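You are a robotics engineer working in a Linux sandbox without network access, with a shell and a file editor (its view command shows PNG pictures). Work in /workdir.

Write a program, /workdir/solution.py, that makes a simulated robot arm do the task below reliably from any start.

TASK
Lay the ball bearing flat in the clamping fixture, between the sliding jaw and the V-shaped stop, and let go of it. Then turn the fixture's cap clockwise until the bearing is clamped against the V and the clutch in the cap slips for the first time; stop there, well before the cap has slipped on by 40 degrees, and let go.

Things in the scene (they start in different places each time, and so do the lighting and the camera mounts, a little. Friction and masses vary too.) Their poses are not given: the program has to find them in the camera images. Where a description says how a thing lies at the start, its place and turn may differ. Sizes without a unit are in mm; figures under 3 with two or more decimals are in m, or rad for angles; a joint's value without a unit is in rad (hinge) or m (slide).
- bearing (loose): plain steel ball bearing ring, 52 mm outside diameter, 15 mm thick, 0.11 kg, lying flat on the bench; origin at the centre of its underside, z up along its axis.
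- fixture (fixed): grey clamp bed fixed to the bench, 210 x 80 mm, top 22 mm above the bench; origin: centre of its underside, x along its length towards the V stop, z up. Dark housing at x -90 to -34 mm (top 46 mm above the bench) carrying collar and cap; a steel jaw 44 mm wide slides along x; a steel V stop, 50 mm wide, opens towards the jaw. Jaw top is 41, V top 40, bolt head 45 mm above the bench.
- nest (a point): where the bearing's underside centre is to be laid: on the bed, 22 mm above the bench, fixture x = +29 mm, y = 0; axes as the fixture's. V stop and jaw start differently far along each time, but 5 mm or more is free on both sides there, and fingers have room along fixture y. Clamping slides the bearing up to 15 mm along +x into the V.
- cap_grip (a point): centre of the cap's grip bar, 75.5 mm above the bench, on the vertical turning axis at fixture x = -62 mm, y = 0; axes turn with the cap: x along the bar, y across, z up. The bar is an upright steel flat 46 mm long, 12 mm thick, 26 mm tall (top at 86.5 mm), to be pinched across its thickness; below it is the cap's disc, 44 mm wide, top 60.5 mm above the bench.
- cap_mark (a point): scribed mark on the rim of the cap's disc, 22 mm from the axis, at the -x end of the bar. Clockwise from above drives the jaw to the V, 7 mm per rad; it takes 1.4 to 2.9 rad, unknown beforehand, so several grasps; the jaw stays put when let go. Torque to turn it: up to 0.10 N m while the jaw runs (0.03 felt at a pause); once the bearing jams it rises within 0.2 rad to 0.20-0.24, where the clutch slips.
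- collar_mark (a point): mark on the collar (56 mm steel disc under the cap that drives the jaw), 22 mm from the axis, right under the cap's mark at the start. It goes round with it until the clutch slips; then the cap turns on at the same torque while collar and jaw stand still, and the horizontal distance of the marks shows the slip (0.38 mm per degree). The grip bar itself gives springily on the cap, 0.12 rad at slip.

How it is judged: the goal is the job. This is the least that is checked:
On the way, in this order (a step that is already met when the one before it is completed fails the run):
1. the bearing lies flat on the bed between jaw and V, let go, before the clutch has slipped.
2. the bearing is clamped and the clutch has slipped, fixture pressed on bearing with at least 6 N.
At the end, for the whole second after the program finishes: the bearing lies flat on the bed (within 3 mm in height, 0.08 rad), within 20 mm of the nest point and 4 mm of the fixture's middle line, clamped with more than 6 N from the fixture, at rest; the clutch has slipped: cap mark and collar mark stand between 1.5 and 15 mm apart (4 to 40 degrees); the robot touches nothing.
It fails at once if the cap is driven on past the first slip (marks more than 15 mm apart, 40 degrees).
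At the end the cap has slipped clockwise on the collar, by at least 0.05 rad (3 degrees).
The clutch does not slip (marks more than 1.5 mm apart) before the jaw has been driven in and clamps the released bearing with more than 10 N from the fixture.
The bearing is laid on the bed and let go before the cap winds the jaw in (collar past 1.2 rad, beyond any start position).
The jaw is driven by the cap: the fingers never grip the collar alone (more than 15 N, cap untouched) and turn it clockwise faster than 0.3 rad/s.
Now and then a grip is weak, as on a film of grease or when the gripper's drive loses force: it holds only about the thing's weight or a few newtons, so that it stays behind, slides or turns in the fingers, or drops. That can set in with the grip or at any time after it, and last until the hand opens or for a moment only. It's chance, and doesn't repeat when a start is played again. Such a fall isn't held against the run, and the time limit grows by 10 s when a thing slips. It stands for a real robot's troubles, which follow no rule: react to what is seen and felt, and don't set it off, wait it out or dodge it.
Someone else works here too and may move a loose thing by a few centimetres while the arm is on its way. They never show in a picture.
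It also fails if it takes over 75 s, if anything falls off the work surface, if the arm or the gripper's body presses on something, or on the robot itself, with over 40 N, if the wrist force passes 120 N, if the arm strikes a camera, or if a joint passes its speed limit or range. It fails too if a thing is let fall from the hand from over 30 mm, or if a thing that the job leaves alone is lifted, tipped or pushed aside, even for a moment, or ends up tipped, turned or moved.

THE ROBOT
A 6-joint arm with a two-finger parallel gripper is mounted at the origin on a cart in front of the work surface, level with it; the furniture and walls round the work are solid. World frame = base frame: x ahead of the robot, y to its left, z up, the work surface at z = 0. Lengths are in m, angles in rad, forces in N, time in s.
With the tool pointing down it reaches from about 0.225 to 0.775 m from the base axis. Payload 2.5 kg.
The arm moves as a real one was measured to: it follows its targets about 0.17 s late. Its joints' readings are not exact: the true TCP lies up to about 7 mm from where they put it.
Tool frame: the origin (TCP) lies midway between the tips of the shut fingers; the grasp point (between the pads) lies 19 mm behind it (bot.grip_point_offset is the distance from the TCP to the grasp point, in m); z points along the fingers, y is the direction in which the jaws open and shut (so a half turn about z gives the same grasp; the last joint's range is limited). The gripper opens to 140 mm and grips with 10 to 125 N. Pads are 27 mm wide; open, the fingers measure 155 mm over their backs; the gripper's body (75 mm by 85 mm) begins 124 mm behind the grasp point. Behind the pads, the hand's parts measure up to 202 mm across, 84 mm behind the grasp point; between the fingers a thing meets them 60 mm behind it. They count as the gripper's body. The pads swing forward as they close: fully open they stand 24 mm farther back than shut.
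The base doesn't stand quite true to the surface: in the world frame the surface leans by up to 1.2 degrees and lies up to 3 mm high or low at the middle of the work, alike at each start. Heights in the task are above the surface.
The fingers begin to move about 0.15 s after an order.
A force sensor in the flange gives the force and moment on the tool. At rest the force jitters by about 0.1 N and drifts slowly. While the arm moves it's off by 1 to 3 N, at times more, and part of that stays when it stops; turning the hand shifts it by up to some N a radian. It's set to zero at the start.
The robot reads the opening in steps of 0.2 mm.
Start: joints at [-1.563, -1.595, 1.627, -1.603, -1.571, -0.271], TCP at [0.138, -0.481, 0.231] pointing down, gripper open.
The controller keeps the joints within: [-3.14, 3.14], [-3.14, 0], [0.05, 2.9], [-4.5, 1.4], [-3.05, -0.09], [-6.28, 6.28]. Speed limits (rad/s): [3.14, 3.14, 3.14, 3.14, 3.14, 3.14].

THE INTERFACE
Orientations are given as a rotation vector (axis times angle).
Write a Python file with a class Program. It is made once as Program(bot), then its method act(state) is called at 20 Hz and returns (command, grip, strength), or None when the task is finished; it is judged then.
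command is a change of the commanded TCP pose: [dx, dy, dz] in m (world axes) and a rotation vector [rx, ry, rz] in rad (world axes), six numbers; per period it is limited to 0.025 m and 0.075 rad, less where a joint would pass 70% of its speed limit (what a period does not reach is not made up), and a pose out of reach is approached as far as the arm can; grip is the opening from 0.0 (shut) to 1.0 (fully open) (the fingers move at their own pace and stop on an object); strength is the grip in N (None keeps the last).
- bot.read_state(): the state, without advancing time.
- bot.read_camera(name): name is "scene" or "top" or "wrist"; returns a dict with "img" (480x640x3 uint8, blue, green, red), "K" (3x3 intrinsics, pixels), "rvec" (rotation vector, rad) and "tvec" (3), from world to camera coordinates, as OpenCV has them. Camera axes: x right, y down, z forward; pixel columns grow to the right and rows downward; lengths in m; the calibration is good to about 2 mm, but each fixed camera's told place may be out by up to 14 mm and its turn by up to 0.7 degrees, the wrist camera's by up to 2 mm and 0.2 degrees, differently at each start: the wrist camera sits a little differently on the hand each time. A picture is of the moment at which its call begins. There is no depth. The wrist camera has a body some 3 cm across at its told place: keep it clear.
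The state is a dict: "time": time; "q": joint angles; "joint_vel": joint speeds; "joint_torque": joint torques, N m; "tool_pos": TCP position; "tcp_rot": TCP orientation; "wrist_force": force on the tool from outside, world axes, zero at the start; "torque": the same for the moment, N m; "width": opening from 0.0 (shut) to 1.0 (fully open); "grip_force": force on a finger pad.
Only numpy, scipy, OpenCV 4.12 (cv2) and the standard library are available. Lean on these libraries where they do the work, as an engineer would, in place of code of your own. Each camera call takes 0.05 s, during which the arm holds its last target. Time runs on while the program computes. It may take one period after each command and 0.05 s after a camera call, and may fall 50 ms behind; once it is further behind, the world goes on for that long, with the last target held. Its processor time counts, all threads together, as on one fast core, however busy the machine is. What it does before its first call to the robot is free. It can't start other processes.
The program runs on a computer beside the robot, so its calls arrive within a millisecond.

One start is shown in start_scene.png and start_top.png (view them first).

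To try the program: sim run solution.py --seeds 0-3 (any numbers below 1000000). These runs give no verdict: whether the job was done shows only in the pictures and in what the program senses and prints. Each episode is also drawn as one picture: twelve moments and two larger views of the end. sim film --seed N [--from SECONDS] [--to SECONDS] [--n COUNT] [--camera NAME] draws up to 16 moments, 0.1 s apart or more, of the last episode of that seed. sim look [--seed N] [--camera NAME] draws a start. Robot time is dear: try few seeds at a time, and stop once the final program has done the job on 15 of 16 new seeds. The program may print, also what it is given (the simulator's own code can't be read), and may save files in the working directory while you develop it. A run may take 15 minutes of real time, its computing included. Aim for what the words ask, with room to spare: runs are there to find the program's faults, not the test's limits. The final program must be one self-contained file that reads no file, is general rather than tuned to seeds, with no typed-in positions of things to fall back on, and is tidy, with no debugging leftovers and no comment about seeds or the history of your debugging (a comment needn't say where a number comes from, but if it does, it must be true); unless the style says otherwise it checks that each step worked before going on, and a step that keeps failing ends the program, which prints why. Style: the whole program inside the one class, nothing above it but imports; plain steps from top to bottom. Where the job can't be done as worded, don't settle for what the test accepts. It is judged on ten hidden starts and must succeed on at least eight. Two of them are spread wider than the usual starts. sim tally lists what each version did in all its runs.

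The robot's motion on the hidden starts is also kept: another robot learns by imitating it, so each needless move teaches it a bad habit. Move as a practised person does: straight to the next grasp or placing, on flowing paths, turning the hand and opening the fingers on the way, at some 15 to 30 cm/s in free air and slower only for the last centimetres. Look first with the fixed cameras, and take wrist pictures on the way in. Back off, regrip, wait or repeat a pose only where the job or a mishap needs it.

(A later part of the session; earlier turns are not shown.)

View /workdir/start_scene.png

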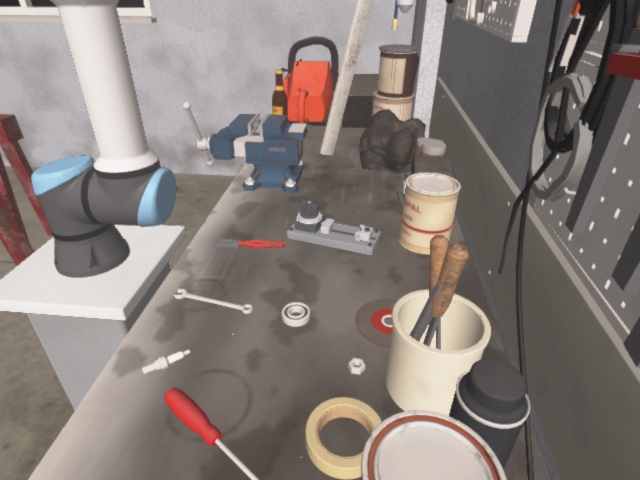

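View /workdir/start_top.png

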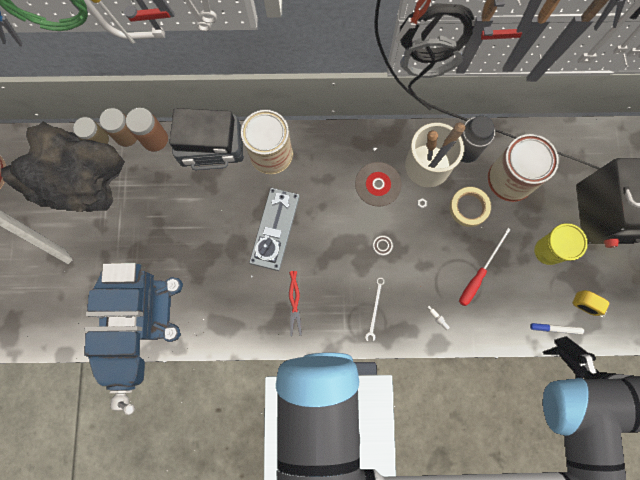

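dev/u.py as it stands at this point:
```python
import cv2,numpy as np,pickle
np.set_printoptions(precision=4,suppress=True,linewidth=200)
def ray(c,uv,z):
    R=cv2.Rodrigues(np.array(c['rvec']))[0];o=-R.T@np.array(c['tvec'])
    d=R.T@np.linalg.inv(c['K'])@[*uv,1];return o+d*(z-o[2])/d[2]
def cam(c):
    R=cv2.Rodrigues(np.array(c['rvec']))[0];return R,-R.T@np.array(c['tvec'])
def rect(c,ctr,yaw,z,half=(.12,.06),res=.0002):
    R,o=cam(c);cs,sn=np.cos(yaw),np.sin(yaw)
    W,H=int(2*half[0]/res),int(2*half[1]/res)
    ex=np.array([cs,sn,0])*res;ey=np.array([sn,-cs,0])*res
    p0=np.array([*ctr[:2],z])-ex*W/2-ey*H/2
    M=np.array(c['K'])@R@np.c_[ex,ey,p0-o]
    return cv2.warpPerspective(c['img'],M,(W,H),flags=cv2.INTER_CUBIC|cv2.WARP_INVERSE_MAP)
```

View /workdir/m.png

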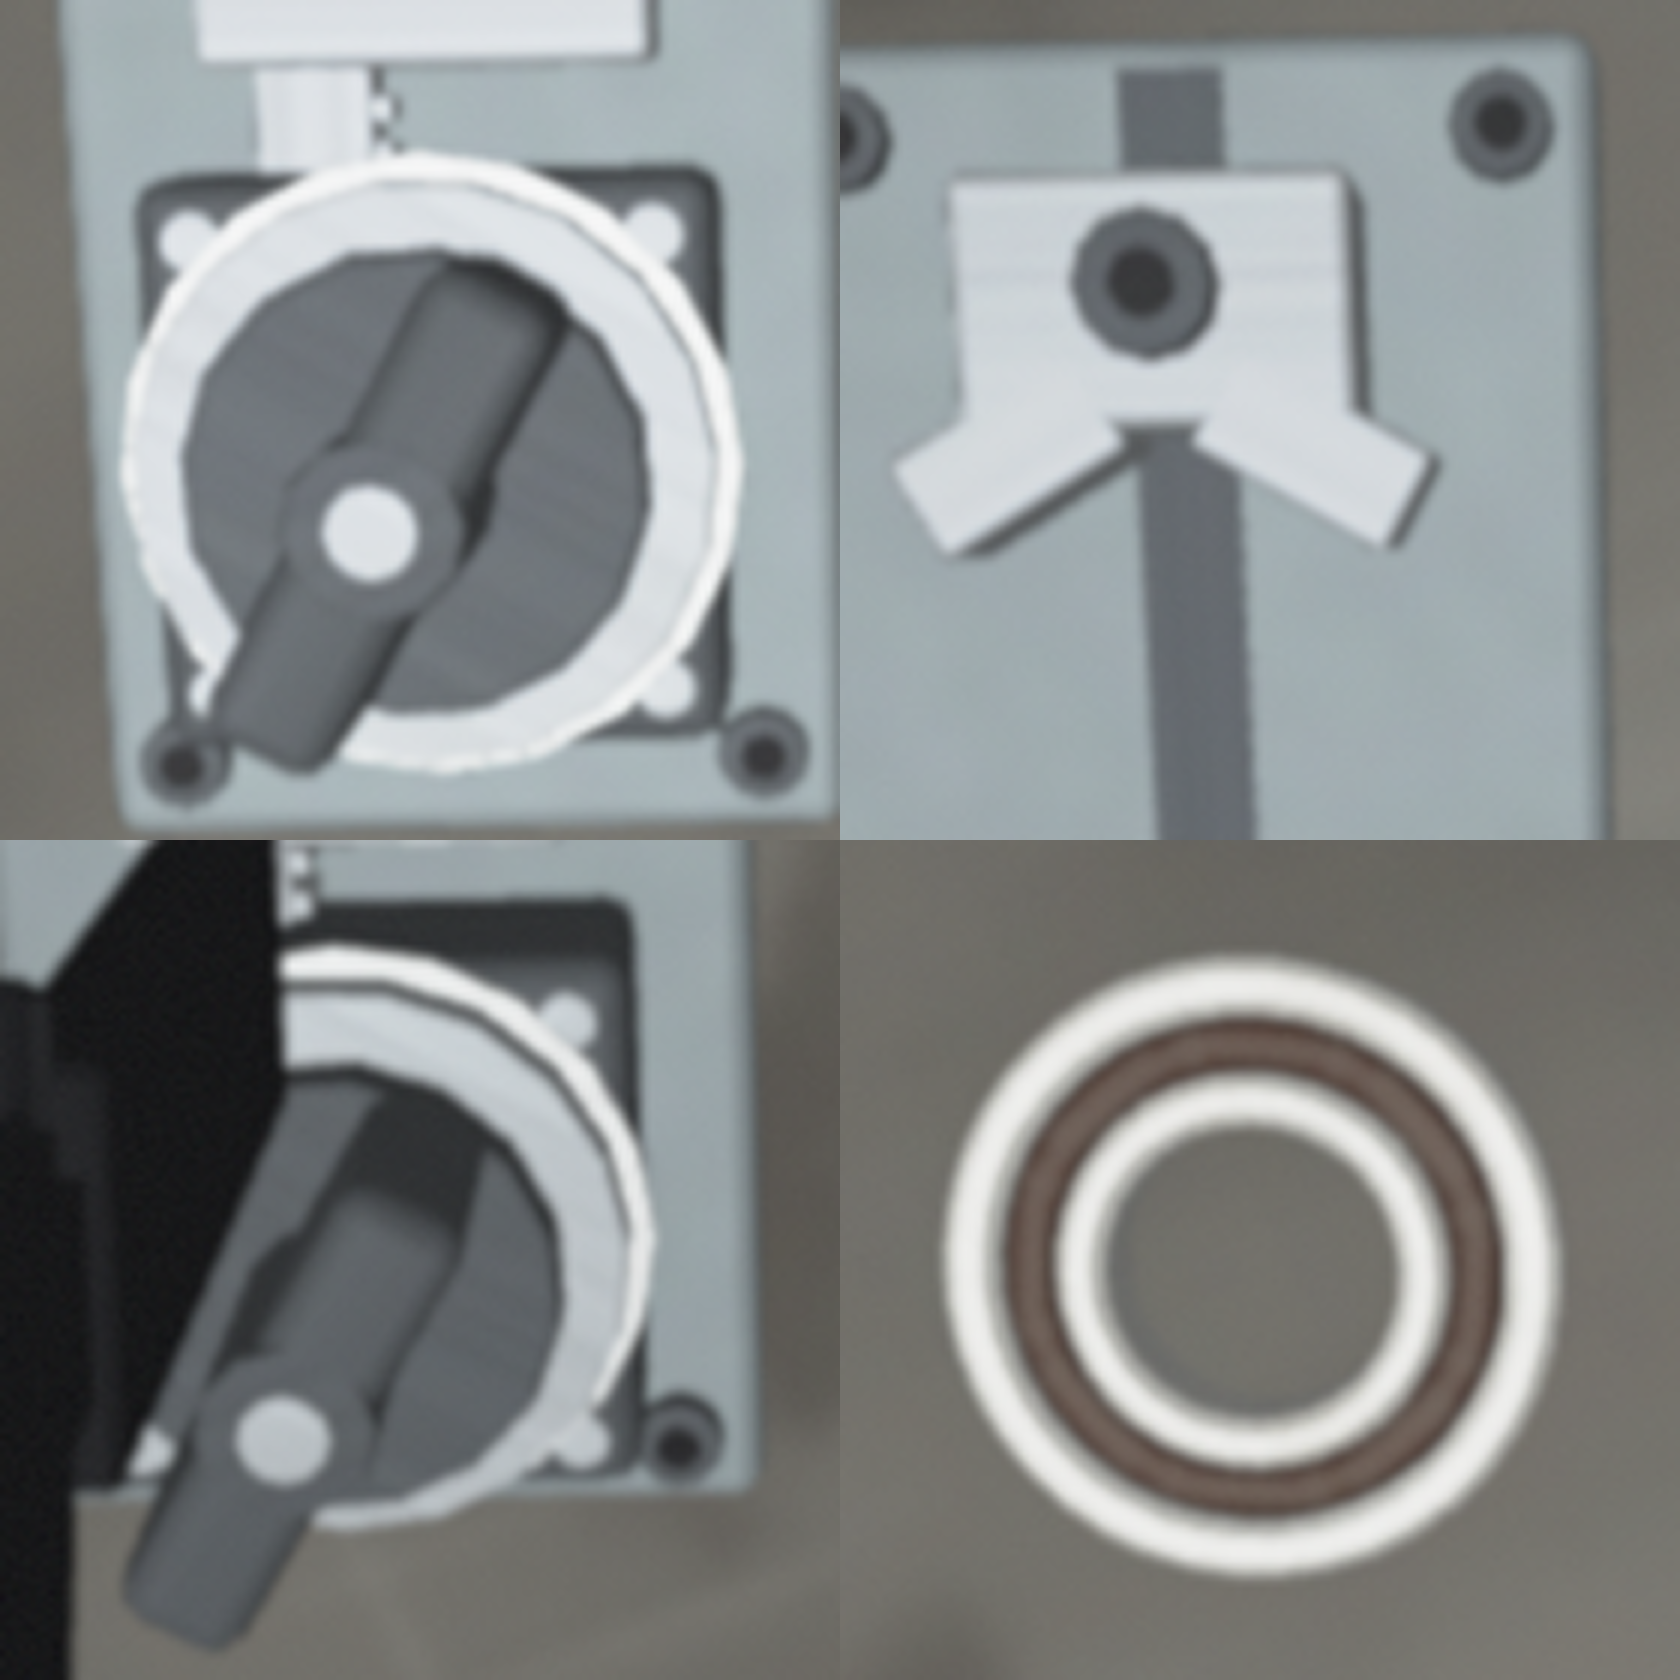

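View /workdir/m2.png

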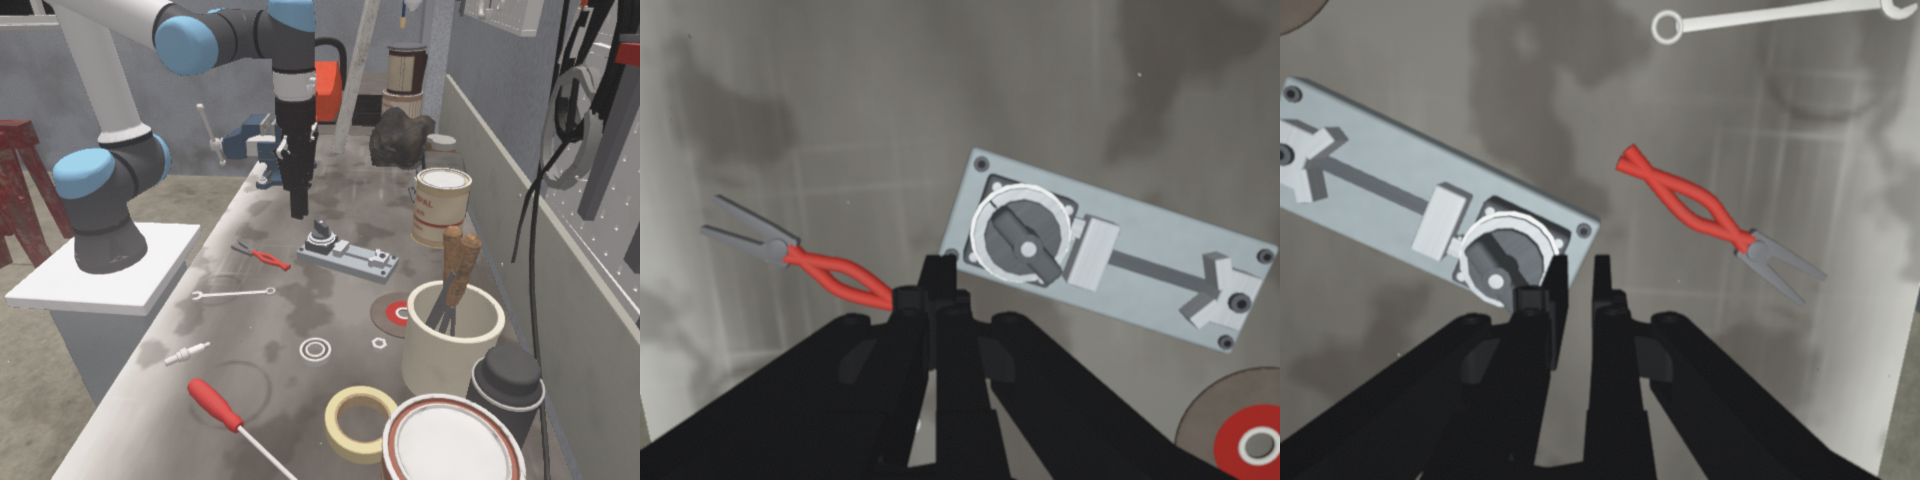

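```bash
cd /workdir; cat > dev/m1.py <<'E'
from u import *
P,L=pickle.load(open('data/explore.pkl','rb'))
def blob(c,uv,dark=True,r=4):
    g=cv2.cvtColor(c['img'],cv2.COLOR_BGR2GRAY).astype(np.float32)
    g=cv2.resize(g,None,fx=1,fy=1); uv=np.array(uv,float)
    for _ in range(5):
        p=cv2.getRectSubPix(g,(2*r+1,2*r+1),tuple(uv)); p=-p if dark else p
        y,x=np.mgrid[-r:r+1,-r:r+1];m=(x*x+y*y<=r*r)
        w=np.clip(p-(p[m].max()+np.percentile(p[m],30))/2,0,None)*m
        uv+=[(w*x).sum()/w.sum(),(w*y).sum()/w.sum()]
    return uv
def tri(obs):
    A=0;b=0;rs=[]
    for i,uv in obs:
        R,o=cam(P[i]);d=R.T@np.linalg.inv(P[i]['K'])@[*uv,1];d/=np.linalg.norm(d)
        M=np.eye(3)-np.outer(d,d);A=A+M;b=b+M@o;rs.append((M,o))
    p=np.linalg.solve(A,b);return p,[round(1e3*np.linalg.norm(M@(p-o)),2) for M,o in rs]
F={'fl':[(17,(207,52)),(20,(192,52)),(13,(36,83)),(14,(145,64))],
'fr':[(17,(299,51)),(20,(305,50)),(13,(125,81)),(14,(237,62)),(12,(34,97))],
'vb':[(17,(254,72)),(20,(245,77)),(13,(69,104)),(14,(184,84))],
'br':[(17,(307,317)),(20,(312,365)),(22,(317,235)),(21,(316,227)),(14,(251,326))],
'bl':[(22,(221,237)),(21,(228,228))],
'dot':[(17,(251,305)),(20,(247,365)),(22,(251,199)),(21,(258,192)),(13,(64,334))]}
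for k,v in F.items():
    print(k,tri([(i,blob(P[i],uv,k!='dot',4 if k!='dot' else 9)) for i,uv in v]),[ray(P[i],blob(P[i],uv,k!='dot',4 if k!='dot' else 9),{'dot':.087,'vb':.045}.get(k,.023))[:2] for i,uv in v])
from scipy.spatial.transform import Rotation as Ro
for c in P[2:18:2]:
    R,o=cam(c);T=Ro.from_rotvec(c['st']['tcp_rot']).as_matrix();print(T.T@(o-c['st']['tool_pos']),Ro.from_matrix(R@T).as_rotvec())
for st,p,r in L[::6]: print(round(st['time'],2),st['tool_pos'],(st['tool_pos']-p)*1e3,st['wrist_force'],st['torque'],round(st['width'],3))
E
python3 dev/m1.py
```

```text
fl (array([0.638 , 0.0133, 0.027 ]), [np.float64(0.33), np.float64(0.13), np.float64(0.46), np.float64(0.02)]) [array([0.6392, 0.0137]), array([0.6391, 0.014 ]), array([0.6388, 0.0153]), array([0.6391, 0.0144])]
fr (array([ 0.6144, -0.0449,  0.0275]), [np.float64(0.41), np.float64(0.31), np.float64(0.25), np.float64(0.22), np.float64(0.68)]) [array([ 0.6155, -0.045 ]), array([ 0.6154, -0.0451]), array([ 0.6153, -0.0433]), array([ 0.6155, -0.0444]), array([ 0.615 , -0.0425])]
vb (array([ 0.612 , -0.0099,  0.0465]), [np.float64(0.21), np.float64(0.66), np.float64(0.59), np.float64(0.17)]) [array([ 0.6123, -0.01  ]), array([ 0.6129, -0.0097]), array([ 0.6118, -0.0092]), array([ 0.6121, -0.0095])]
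br (array([0.4357, 0.027 , 0.0266]), [np.float64(0.06), np.float64(0.18), np.float64(0.13), np.float64(0.25), np.float64(0.33)]) [array([0.4345, 0.0277]), array([0.4338, 0.0279]), array([0.4351, 0.0275]), array([0.4353, 0.0275]), array([0.4344, 0.0279])]
bl (array([0.4594, 0.0843, 0.0288]), [np.float64(0.05), np.float64(0.05)]) [array([0.4587, 0.0859]), array([0.4588, 0.0858])]
dot (array([0.478 , 0.0441, 0.0868]), [np.float64(0.1), np.float64(0.26), np.float64(0.32), np.float64(0.34), np.float64(0.56)]) [array([0.4781, 0.044 ]), array([0.4778, 0.0441]), array([0.4783, 0.0441]), array([0.4783, 0.0441]), array([0.4775, 0.0436])]
[ 0.0695  0.0112 -0.2235] [ 0.1655  0.1655 -1.5653]
[ 0.0695  0.0112 -0.2235] [ 0.1655  0.1655 -1.5653]
[ 0.0695  0.0112 -0.2235] [ 0.1655  0.1655 -1.5653]
[ 0.0695  0.0112 -0.2235] [ 0.1655  0.1655 -1.5653]
[ 0.0695  0.0112 -0.2235] [ 0.1655  0.1655 -1.5653]
[ 0.0695  0.0112 -0.2235] [ 0.1655  0.1655 -1.5653]
[ 0.0695  0.0112 -0.2235] [ 0.1655  0.1655 -1.5653]
[ 0.0695  0.0112 -0.2235] [ 0.1656  0.1656 -1.5653]
0.0 [ 0.1376 -0.4807  0.2312] [0. 0. 0.] [0. 0. 0.] [-0.0001 -0.0007  0.0004] 1.0
0.4 [ 0.1432 -0.4762  0.2305] [-11.5319  -9.22     1.1926] [-1.0506 -0.4125  0.1474] [-0.0705  0.0761 -0.0116] 0.751
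0.75 [ 0.1754 -0.4507  0.227 ] [-23.1509 -18.7589   2.5552] [-2.2593 -0.7817  0.7402] [-0.0535  0.1001  0.0033] 0.55
1.1 [ 0.2319 -0.4058  0.2209] [-25.7594 -21.0965   2.9385] [-2.5714 -0.3716 -0.237 ] [-0.0592  0.1452  0.0008] 0.55
1.4 [ 0.2887 -0.3608  0.2146] [-31.8865 -26.3943   3.6378] [-3.0357  0.9035 -0.5   ] [0.0113 0.0938 0.0323] 0.55
1.75 [ 0.3491 -0.3124  0.2079] [-26.7911 -22.0975   3.0274] [-3.8667  0.0389 -0.6062] [-0.0108  0.1266  0.0206] 0.55
2.1 [ 0.3968 -0.2738  0.2026] [-15.3337 -12.5255   1.7296] [-4.9788 -1.1028  0.2694] [-0.0307  0.1366  0.0364] 0.55
2.45 [ 0.4188 -0.256   0.2001] [-1.2269 -0.9696  0.1301] [-5.1818 -0.8431 -0.2228] [-0.0196  0.1347  0.0327] 0.55
2.75 [ 0.42  -0.255  0.2  ] [-0.0283 -0.0353 -0.0002] [-5.4764 -1.4206 -0.1439] [-0.049   0.1659  0.0166] 0.55
3.15 [ 0.4207 -0.2551  0.1981] [-2.4343 -0.0838  8.5089] [-5.1136 -1.5366 -0.0281] [-0.0534  0.1875  0.0315] 0.55
3.45 [ 0.4287 -0.2552  0.1717] [-6.2951 -0.2009 21.6927] [-5.4578 -1.2006  0.8852] [-0.0194  0.1763  0.0249] 0.55
3.75 [ 0.4413 -0.2552  0.1295] [-5.6114 -0.1662 19.1306] [-5.0251 -1.1871 -0.6028] [-0.0464  0.145   0.0365] 0.55
4.05 [ 0.4491 -0.255   0.1028] [-0.9303  0.0461  2.832 ] [-5.0219 -1.2125 -0.6458] [-0.0212  0.1399  0.0378] 0.55
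4.35 [ 0.45   -0.255   0.1001] [-0.0295  0.0075  0.0777] [-5.0344 -1.4178  0.1966] [-0.035   0.1597  0.0309] 0.55
4.7 [ 0.4501 -0.255   0.0989] [ 0.0533 -0.0488  5.0973] [-5.3229 -1.1027  0.5931] [-0.0331  0.1604  0.0449] 0.55
5.0 [ 0.4501 -0.2551  0.083 ] [ 0.0961 -0.0851 12.9984] [-5.0055 -1.4232  0.4049] [-0.0405  0.1621  0.0347] 0.55
5.3 [ 0.45   -0.255   0.0577] [ 0.0493 -0.0422 11.4452] [-4.5802 -1.142  -0.4571] [-0.0342  0.1434  0.0413] 0.55
5.6 [ 0.4499 -0.255   0.0417] [-0.0536  0.0396  1.6752] [-5.4364 -1.5014 -0.2225] [-0.0266  0.1578  0.0282] 0.55
5.9 [ 0.45  -0.255  0.04 ] [0.0024 0.0098 0.0352] [-5.0626 -1.2361  0.2006] [-0.0294  0.1463  0.031 ] 0.55
6.25 [ 0.4499 -0.2538  0.0421] [-0.1006 -4.5595 -9.3384] [-5.3647 -1.6576 -0.7364] [-0.0951  0.1454  0.0382] 0.479
6.55 [ 0.4501 -0.2394  0.0711] [  0.0765 -11.9389 -23.8666] [-5.8317 -2.0815 -0.7805] [-0.0676  0.1589  0.0351] 0.37
6.85 [ 0.4503 -0.2164  0.1176] [  0.3131 -10.7173 -21.0009] [-4.294  -1.3433  0.6296] [-0.0168  0.1651  0.0357] 0.37
7.15 [ 0.4502 -0.2017  0.147 ] [ 0.2261 -1.7179 -3.0205] [-5.1355 -0.9988  0.4874] [-0.0018  0.15    0.0344] 0.37
7.45 [ 0.45   -0.2001  0.1499] [ 0.0397 -0.0665 -0.0704] [-4.7109 -1.6019 -0.2671] [-0.0579  0.158   0.0244] 0.37
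7.8 [ 0.4505 -0.1982  0.15  ] [-1.9731 -7.9242 -0.0242] [-4.87   -1.5782 -0.2668] [-0.1137  0.1636  0.0339] 0.37
8.15 [ 0.458  -0.1684  0.15  ] [ -4.9427 -20.233    0.0111] [-5.7625 -2.2557 -0.0297] [-0.1307  0.1796  0.0395] 0.37
8.45 [ 0.4702 -0.1206  0.15  ] [ -7.2879 -30.5644   0.0196] [-5.6893 -1.4943  0.4023] [-0.0589  0.149   0.0269] 0.37
8.8 [ 0.4848 -0.0621  0.15  ] [ -6.4382 -27.0184   0.0167] [-4.6801 -1.2737 -0.3309] [-0.0226  0.1447  0.029 ] 0.37
9.15 [ 0.4962 -0.0155  0.15  ] [ -3.1308 -12.9881   0.0124] [-4.7741 -1.2181  0.1193] [0.0025 0.1452 0.0297] 0.37
9.5 [ 0.4999 -0.0004  0.15  ] [-0.1013 -0.424   0.0035] [-5.3282 -1.5236 -0.4496] [-0.0278  0.1393  0.0293] 0.37
9.8 [ 0.5  -0.    0.15] [ 0.0118 -0.0226  0.0159] [-5.1428 -1.4674 -0.4   ] [-0.0545  0.1532  0.0395] 0.37
10.3 [ 0.5008 -0.      0.1456] [-1.3131 -0.03    8.5965] [-5.0339 -1.6194  0.7508] [-0.0323  0.1454  0.0325] 0.37
10.6 [ 0.5043 -0.      0.1247] [-2.1514 -0.0267 13.6095] [-4.5843 -1.4254  0.6516] [-0.0319  0.1499  0.0386] 0.37
10.9 [ 0.5083 -0.      0.1004] [-1.4436 -0.0045  8.6927] [-4.6503 -1.313  -0.09  ] [-0.0232  0.1387  0.0276] 0.37
11.2 [0.5099 0.     0.0905] [-0.1439  0.0061  0.4916] [-5.2121 -1.2113 -0.1302] [-0.0231  0.1617  0.0296] 0.37
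11.5 [ 0.51 -0.    0.09] [ 0.0104 -0.0071  0.0217] [-5.5299 -1.1251 -0.1929] [-0.0333  0.1515  0.0378] 0.37
11.85 [0.5043 0.0026 0.0928] [10.5449 -4.9767 -5.7912] [-4.7548 -1.9457 -0.1189] [-0.06    0.0905  0.0328] 0.3
12.15 [0.4784 0.0148 0.107 ] [16.9972 -7.9055 -8.943 ] [-4.1285 -1.5338 -0.4323] [-0.0484  0.1301  0.0338] 0.3
12.45 [0.4481 0.029  0.1232] [11.0247 -5.0649 -5.6485] [-5.829  -1.1706  0.4191] [-0.0107  0.1856  0.033 ] 0.3
12.75 [0.4357 0.0347 0.1297] [ 0.7488 -0.3094 -0.2685] [-5.3068 -1.3234  0.1959] [-0.0162  0.155   0.0345] 0.3
13.05 [0.435 0.035 0.13 ] [ 0.0255 -0.0104 -0.0012] [-4.724  -1.3973 -0.1358] [-0.0283  0.1367  0.028 ] 0.3
13.4 [0.4351 0.035  0.1282] [ 0.0584 -0.0037  3.5827] [-5.2376 -1.2686  0.1642] [-0.0274  0.1503  0.0378] 0.092
13.7 [0.435  0.035  0.1194] [-0.0052 -0.0023  5.629 ] [-4.9157 -1.3131  0.0808] [-0.0342  0.144   0.0338] 0.09
14.0 [0.435  0.035  0.1093] [-0.0106  0.0033  3.6263] [-4.993  -0.8779  0.3751] [-0.0164  0.1497  0.0327] 0.09
14.3 [0.435  0.035  0.1052] [-0.0056  0.0063  0.2314] [-5.0406 -1.0598  0.2091] [-0.0319  0.1534  0.035 ] 0.09
14.6 [0.435 0.035 0.105] [ 0.0024 -0.0041  0.0129] [-5.068  -0.9429  0.4428] [-0.0217  0.1488  0.0341] 0.09
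15.05 [0.435 0.035 0.105] [ 0.0051 -0.0005  0.0047] [-5.3735 -1.7965  0.7028] [-0.0406  0.153   0.0282] 0.0
15.35 [0.435 0.035 0.105] [ 0.0148 -0.0027  0.0115] [-5.9588 -2.801  -0.1192] [-0.0621  0.1831  0.0457] 0.0
15.65 [0.435 0.035 0.105] [ 0.0142 -0.0044  0.0153] [-6.3686 -5.0499 -0.1251] [-0.1342  0.2121  0.056 ] 0.0
15.95 [0.435 0.035 0.105] [ 0.0213 -0.      0.0171] [-7.0198 -6.361   0.1754] [-0.2094  0.2219  0.0818] 0.0
16.25 [0.435 0.035 0.105] [ 0.0077  0.0065 -0.0003] [-6.0613 -9.4852  0.1337] [-0.2991  0.1952  0.1049] 0.0
16.55 [0.435 0.035 0.105] [-0.0013  0.0044 -0.0027] [-5.3434 -9.8947  0.1597] [-0.3292  0.156   0.1175] 0.0
16.85 [0.435 0.035 0.105] [-0.0018 -0.0048 -0.0027] [ -4.3155 -10.7209   0.3644] [-0.3615  0.11    0.1256] 0.0
17.15 [0.435 0.035 0.105] [ 0.0003 -0.0062  0.0023] [ -4.5072 -11.4069   0.095 ] [-0.3607  0.1173  0.1211] 0.0
17.5 [0.435 0.035 0.105] [ 0.009  -0.0023  0.0086] [ -4.5168 -11.3278   0.0217] [-0.3817  0.1142  0.1155] 0.071
17.8 [0.435 0.035 0.105] [0.0039 0.0083 0.0029] [ -4.7279 -10.2037   0.453 ] [-0.3424  0.1334  0.1202] 0.09
18.1 [0.435 0.035 0.105] [0.0077 0.0032 0.0091] [-6.1968 -9.8983  0.0632] [-0.3148  0.178   0.1171] 0.09
18.4 [0.435 0.035 0.105] [-0.0002 -0.001   0.0023] [-6.6089 -7.5533  0.2281] [-0.2509  0.2141  0.1041] 0.09
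18.7 [0.435 0.035 0.105] [ 0.0114 -0.0028  0.0053] [-6.6994 -5.6358 -0.1064] [-0.168   0.2191  0.0844] 0.09
19.0 [0.435 0.035 0.105] [ 0.0107 -0.0018  0.0103] [-6.7555 -3.6717  0.1265] [-0.0862  0.1942  0.0502] 0.09
19.3 [0.435 0.035 0.105] [ 0.0035 -0.0043 -0.0003] [-5.4873 -0.9369  0.2579] [-0.0157  0.1345  0.0291] 0.09
19.6 [0.435 0.035 0.105] [-0.0012 -0.0032 -0.0065] [-2.0566  0.3223 -0.2193] [0.0178 0.0569 0.0184] 0.09
19.9 [0.435 0.035 0.105] [-0.0003 -0.0034 -0.007 ] [-1.1962 -0.0181  0.2216] [ 0.0262 -0.0115 -0.003 ] 0.09
20.2 [0.435 0.035 0.105] [-0.0069  0.0024  0.0011] [ 0.8543 -0.4212  0.3376] [ 0.0091 -0.0529 -0.007 ] 0.09
20.5 [0.435 0.035 0.105] [ 0.0147 -0.007   0.011 ] [ 1.5447 -0.3993 -0.0518] [ 0.0061 -0.0691 -0.003 ] 0.09
20.8 [0.435 0.035 0.105] [ 0.006  -0.0007  0.0041] [ 1.5469 -0.4134  0.0079] [-0.001  -0.082   0.0108] 0.09
```

```bash
cd /workdir; mkdir -p data/looks; time (for s in $(seq 0 39); do f=$(sim look --seed $s --camera top | awk '{print $2}'); mv $f data/looks/$s.png; done); python3 -c "
from dev.u import *
I=[cv2.imread(f'data/looks/{i}.png')[130:330,220:500] for i in range(40)]+[np.zeros((200,280,3),np.uint8)]*2
cv2.imwrite('m.png',np.vstack([np.hstack(I[i*7:i*7+7]) for i in range(6)]))
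P,L=pickle.load(open('data/explore.pkl','rb'))
yaw=np.arctan2(-.0449-.027,.6144-.4357);c=np.array([.638+.6144+.4357+.4594,.0133-.0449+.027+.0843])/4;print(yaw,c)
o=[]
for i,z in ((17,.024),(17,.042),(22,.087)):
    r=rect(P[i],c,yaw,z,(.12,.05),.000125)
    for x in range(-110,120,10): cv2.line(r,(960+x*8,0),(960+x*8,800),(0,0,255) if x%50 else (0,255,255),1)
    for y in range(-40,50,10): cv2.line(r,(0,400+y*8),(1920,400+y*8),(0,0,255) if y else (0,255,255),1)
    o.append(r)
cv2.imwrite('m2.png',np.vstack(o))
"
```

View /workdir/m.png

View /workdir/m2.png

```text
-0.38253086099458294 [0.5369 0.0199]

real	2m51.864s
user	0m1.747s
sys	0m0.592s
```

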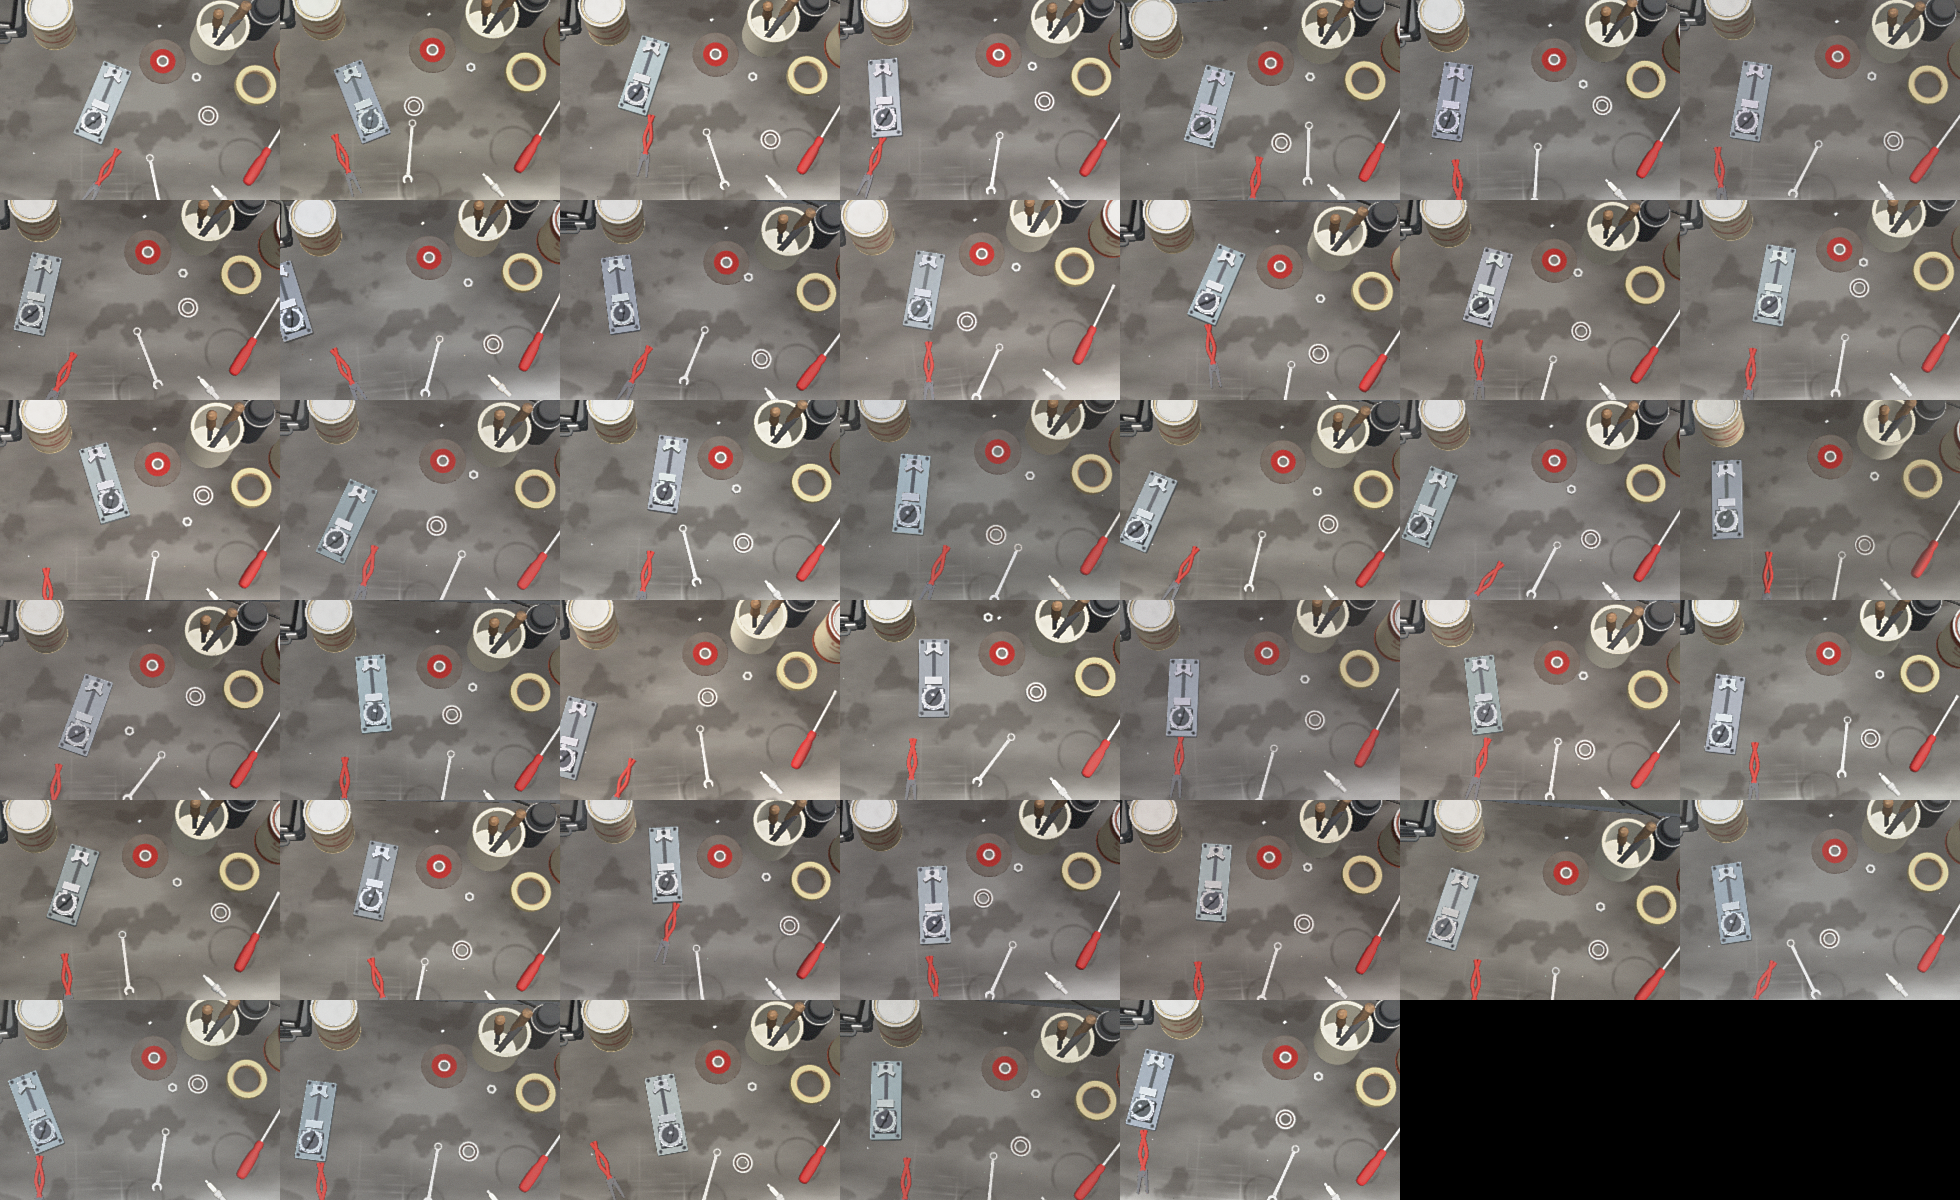

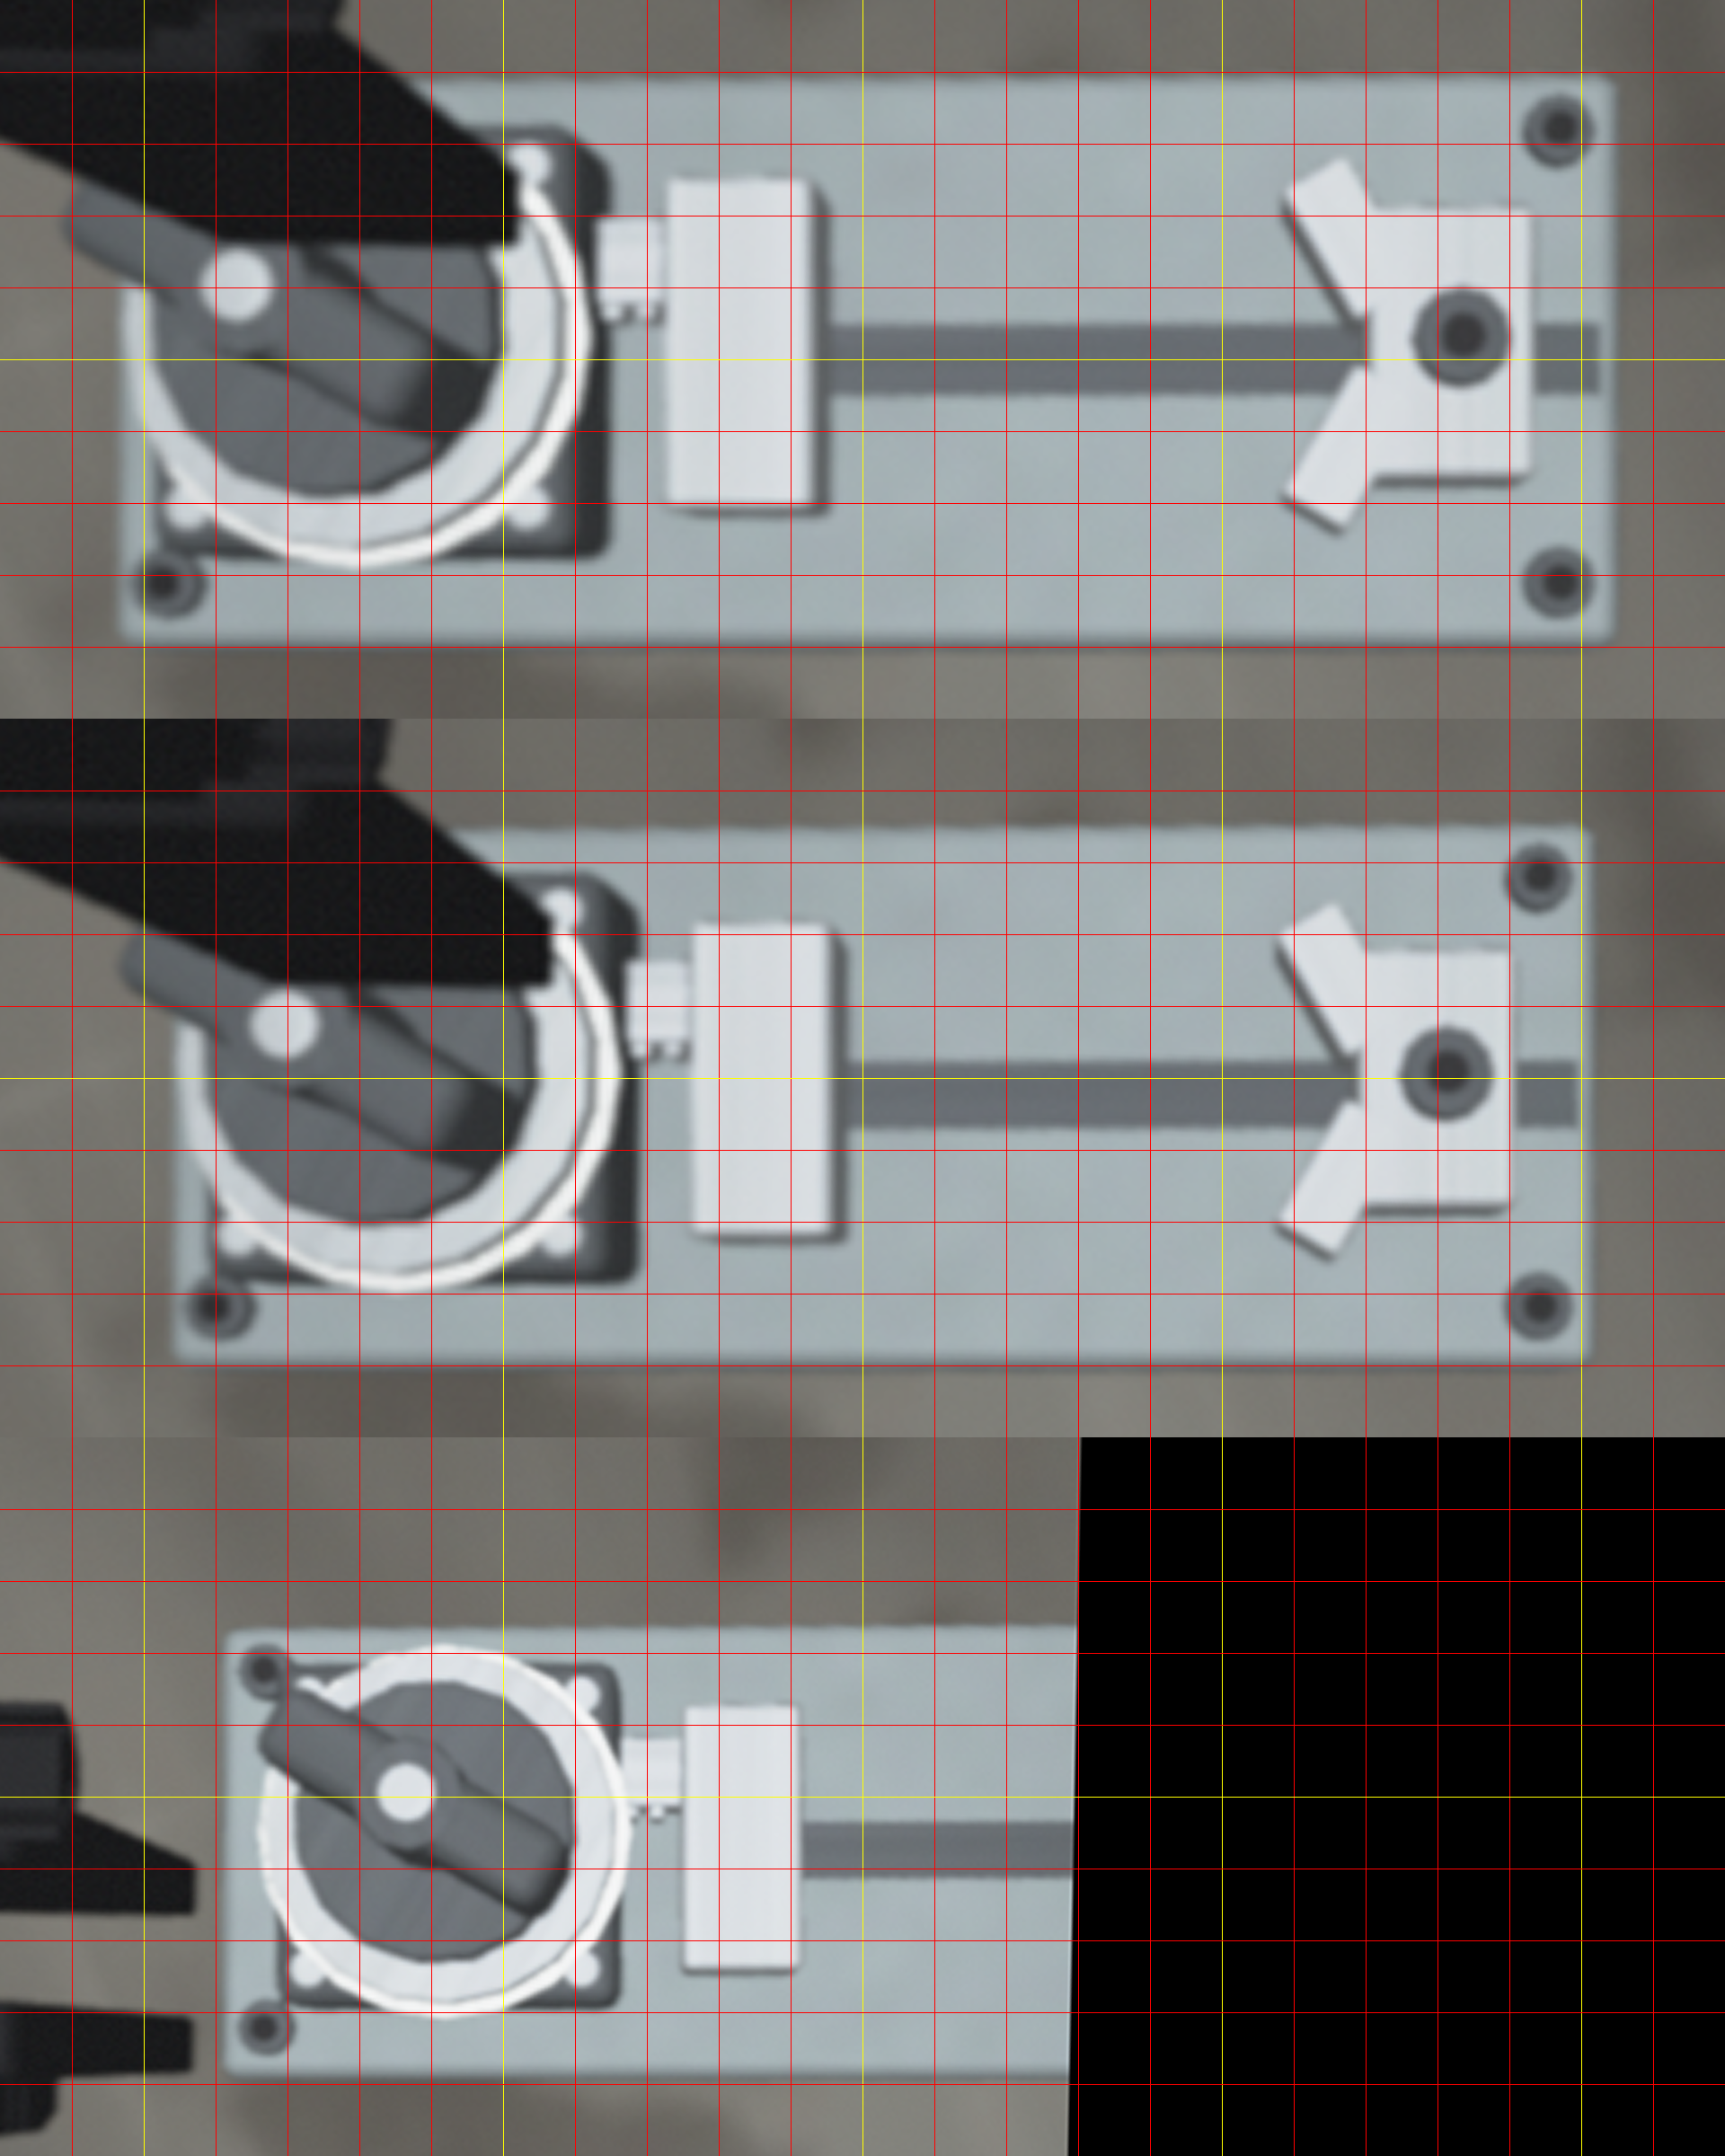

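```bash
cd /workdir; cat > dev/m2.py <<'E'
from u import *
from scipy.spatial.transform import Rotation as Ro
P,L=pickle.load(open('data/explore.pkl','rb'))
def tri(obs):
    A=0;b=0;rs=[]
    for i,uv in obs:
        R,o=cam(P[i]);d=R.T@np.linalg.inv(P[i]['K'])@[*uv,1];d/=np.linalg.norm(d)
        M=np.eye(3)-np.outer(d,d);A=A+M;b=b+M@o;rs.append((M,o))
    p=np.linalg.solve(A,b);return p,[float(round(1e3*np.linalg.norm(M@(p-o)),2)) for M,o in rs]
print('handle1',tri([(0,(438,143)),(1,(453,231))]));print('handle2',tri([(0,(466,134)),(1,(472,238))]))
print('pot',tri([(0,(440,155)),(1,(456,308))]));print('can',tri([(0,(269,134)),(1,(444,180))]));print('tape',tri([(0,(476,214)),(1,(362,413))]))
print('can2',tri([(0,(537,169)),(1,(452,440))]));print('bear',tri([(0,(428,245)),(1,(315,348))]))
b,r=tri([(8,(272.3,124.5)),(9,(275.3,167.2)),(10,(263.3,175.5)),(11,(351.3,131.8)),(14,(573.5,95.5)),(4,(46.5,133.3))]);print(b,r)
r=rect(P[10],b,0,b[2],(.035,.035),.0001).astype(float)
y,x=np.mgrid[:700,:700];rr=np.hypot(x-350,y-350)/10
for k in np.arange(10,29,.5): print(k,r[(rr>k-.25)&(rr<k+.25)].mean(0).round())
Y=np.array([np.arctan2(*Ro.from_rotvec(s['tcp_rot']).as_matrix()[[1,0],0]) for s,_,_ in L])
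Rs=np.array([Ro.from_rotvec(s['tcp_rot']).as_matrix() for s,_,_ in L])
F=np.einsum('nji,nj->ni',Rs,np.array([s['wrist_force'] for s,_,_ in L]));T=np.einsum('nji,nj->ni',Rs,np.array([s['torque'] for s,_,_ in L]))
for i in list(range(0,50,8))+list(range(280,len(L),4)): print(round(L[i][0]['time'],2),round(Y[i],2),round(L[i][0]['q'][5],2),F[i].round(1),T[i].round(3),np.round(L[i][0]['joint_torque'][5],3))
E
python3 dev/m2.py
```

```text
handle1 (array([ 0.6877, -0.2421,  0.2508]), [0.67, 0.67])
handle2 (array([ 0.6976, -0.2991,  0.2753]), [1.17, 1.17])
pot (array([ 0.7025, -0.2707,  0.1417]), [0.04, 0.04])
can (array([0.7468, 0.1457, 0.1583]), [5.36, 5.36])
tape (array([ 0.5777, -0.3791,  0.0406]), [2.05, 2.05])
can2 (array([ 0.657 , -0.494 ,  0.1683]), [1.63, 1.63])
bear (array([ 0.4991, -0.2539,  0.0273]), [2.72, 2.72])
[ 0.5009 -0.2556  0.0163] [0.12, 0.14, 0.29, 0.26, 1.13, 1.15]
10.0 [105. 111. 112.]
10.5 [104. 110. 111.]
11.0 [105. 110. 111.]
11.5 [110. 115. 116.]
12.0 [126. 130. 130.]
12.5 [149. 153. 153.]
13.0 [176. 180. 179.]
13.5 [197. 201. 201.]
14.0 [213. 216. 216.]
14.5 [222. 225. 225.]
15.0 [220. 223. 223.]
15.5 [207. 210. 210.]
16.0 [185. 189. 189.]
16.5 [151. 156. 159.]
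17.0 [114. 120. 127.]
17.5 [ 89.  95. 106.]
18.0 [ 80.  87. 101.]
18.5 [ 83.  90. 105.]
19.0 [ 86.  94. 108.]
19.5 [ 83.  91. 106.]
20.0 [77. 85. 99.]
20.5 [78. 84. 97.]
21.0 [ 97. 103. 111.]
21.5 [132. 137. 140.]
22.0 [167. 172. 172.]
22.5 [193. 197. 197.]
23.0 [210. 214. 214.]
23.5 [224. 227. 227.]
24.0 [230. 232. 232.]
24.5 [225. 228. 228.]
25.0 [212. 215. 215.]
25.5 [193. 197. 197.]
26.0 [168. 172. 172.]
26.5 [139. 144. 145.]
27.0 [117. 123. 125.]
27.5 [107. 113. 115.]
28.0 [104. 110. 112.]
28.5 [104. 110. 113.]
0.0 -1.29 -0.27 [0. 0. 0.] [ 0.001  0.    -0.   ] 0.009
0.5 -1.25 -0.28 [0.2 1.1 0. ] [-0.095  0.028 -0.002] -0.053
0.95 -1.07 -0.33 [-0.2  2.4  0.4] [-0.082 -0.015 -0.003] -0.0
1.4 -0.82 -0.37 [-2.7  1.6  0.5] [-0.061 -0.072 -0.032] 0.023
1.85 -0.57 -0.4 [-2.7  2.3  0.5] [-0.065 -0.085 -0.019] -0.001
2.3 -0.42 -0.42 [-4.4  2.3 -0.1] [-0.024 -0.1   -0.029] 0.074
2.75 -0.4 -0.42 [-4.5  3.4  0.1] [-0.11  -0.134 -0.017] 0.018
15.25 -0.24 0.01 [-5.1  2.9 -0.3] [-0.105 -0.143 -0.035] -0.443
15.45 -0.05 -0.18 [-5.9  2.6 -0.5] [-0.085 -0.188 -0.049] -0.353
15.65 0.2 -0.43 [-7.2  3.7  0.1] [-0.09  -0.234 -0.056] -0.239
15.85 0.47 -0.7 [-8.9  1.8 -0.3] [-0.066 -0.291 -0.079] -0.073
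16.05 0.75 -0.98 [-10.6   0.9  -0.1] [-0.024 -0.327 -0.098] 0.055
16.25 1.02 -1.25 [-11.3  -0.2  -0.1] [ 0.009 -0.357 -0.105] 0.196
16.45 1.24 -1.47 [-11.6  -2.1  -0. ] [ 0.042 -0.36  -0.113] 0.287
16.65 1.4 -1.64 [-11.2  -3.   -0.2] [ 0.086 -0.369 -0.117] 0.433
16.85 1.48 -1.72 [-11.1  -3.4  -0.4] [ 0.078 -0.37  -0.126] 0.367
17.05 1.5 -1.73 [-11.6  -3.3  -0.2] [ 0.084 -0.374 -0.118] 0.058
17.25 1.5 -1.73 [-11.2  -3.9  -0.2] [ 0.093 -0.373 -0.118] 0.02
17.5 1.49 -1.72 [-11.6  -3.6  -0. ] [ 0.084 -0.39  -0.115] 0.322
17.7 1.44 -1.67 [-11.1  -3.4  -0.1] [ 0.103 -0.359 -0.119] 0.328
17.9 1.32 -1.55 [-10.8  -2.4   0. ] [ 0.055 -0.366 -0.112] 0.33
18.1 1.14 -1.37 [-11.6  -1.5  -0.1] [ 0.03  -0.36  -0.117] 0.267
18.3 0.92 -1.15 [-10.4   0.7  -0.4] [-0.014 -0.329 -0.108] 0.236
18.5 0.66 -0.89 [-10.5   1.2  -0.1] [-0.038 -0.313 -0.109] 0.205
18.7 0.38 -0.61 [-8.3  2.8  0.1] [-0.075 -0.266 -0.084] 0.109
18.9 0.08 -0.32 [-6.8  2.8  0.1] [-0.087 -0.206 -0.061] 0.057
19.1 -0.21 -0.02 [-5.4  3.2 -0.3] [-0.079 -0.164 -0.049] 0.024
19.3 -0.5 0.27 [-4.3  3.5 -0.3] [-0.079 -0.11  -0.029] -0.049
19.5 -0.78 0.55 [-2.3  2.2 -0.2] [-0.047 -0.059 -0.023] -0.138
19.7 -1.02 0.79 [-0.7  1.4  0.5] [-0.015 -0.02  -0.009] -0.186
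19.9 -1.22 0.99 [-0.4  1.1 -0.2] [ 0.02  -0.021  0.003] -0.249
20.1 -1.38 1.14 [ 0.6 -0.3 -0.1] [ 0.046 -0.001  0.01 ] -0.322
20.3 -1.47 1.24 [ 0.3 -0.8 -0.4] [ 0.054  0.003 -0.002] -0.411
20.5 -1.5 1.26 [ 0.5 -1.5  0.1] [ 0.069 -0.001  0.003] -0.122
20.7 -1.5 1.27 [ 0.3 -1.4  0.1] [0.073 0.001 0.003] 0.004
```

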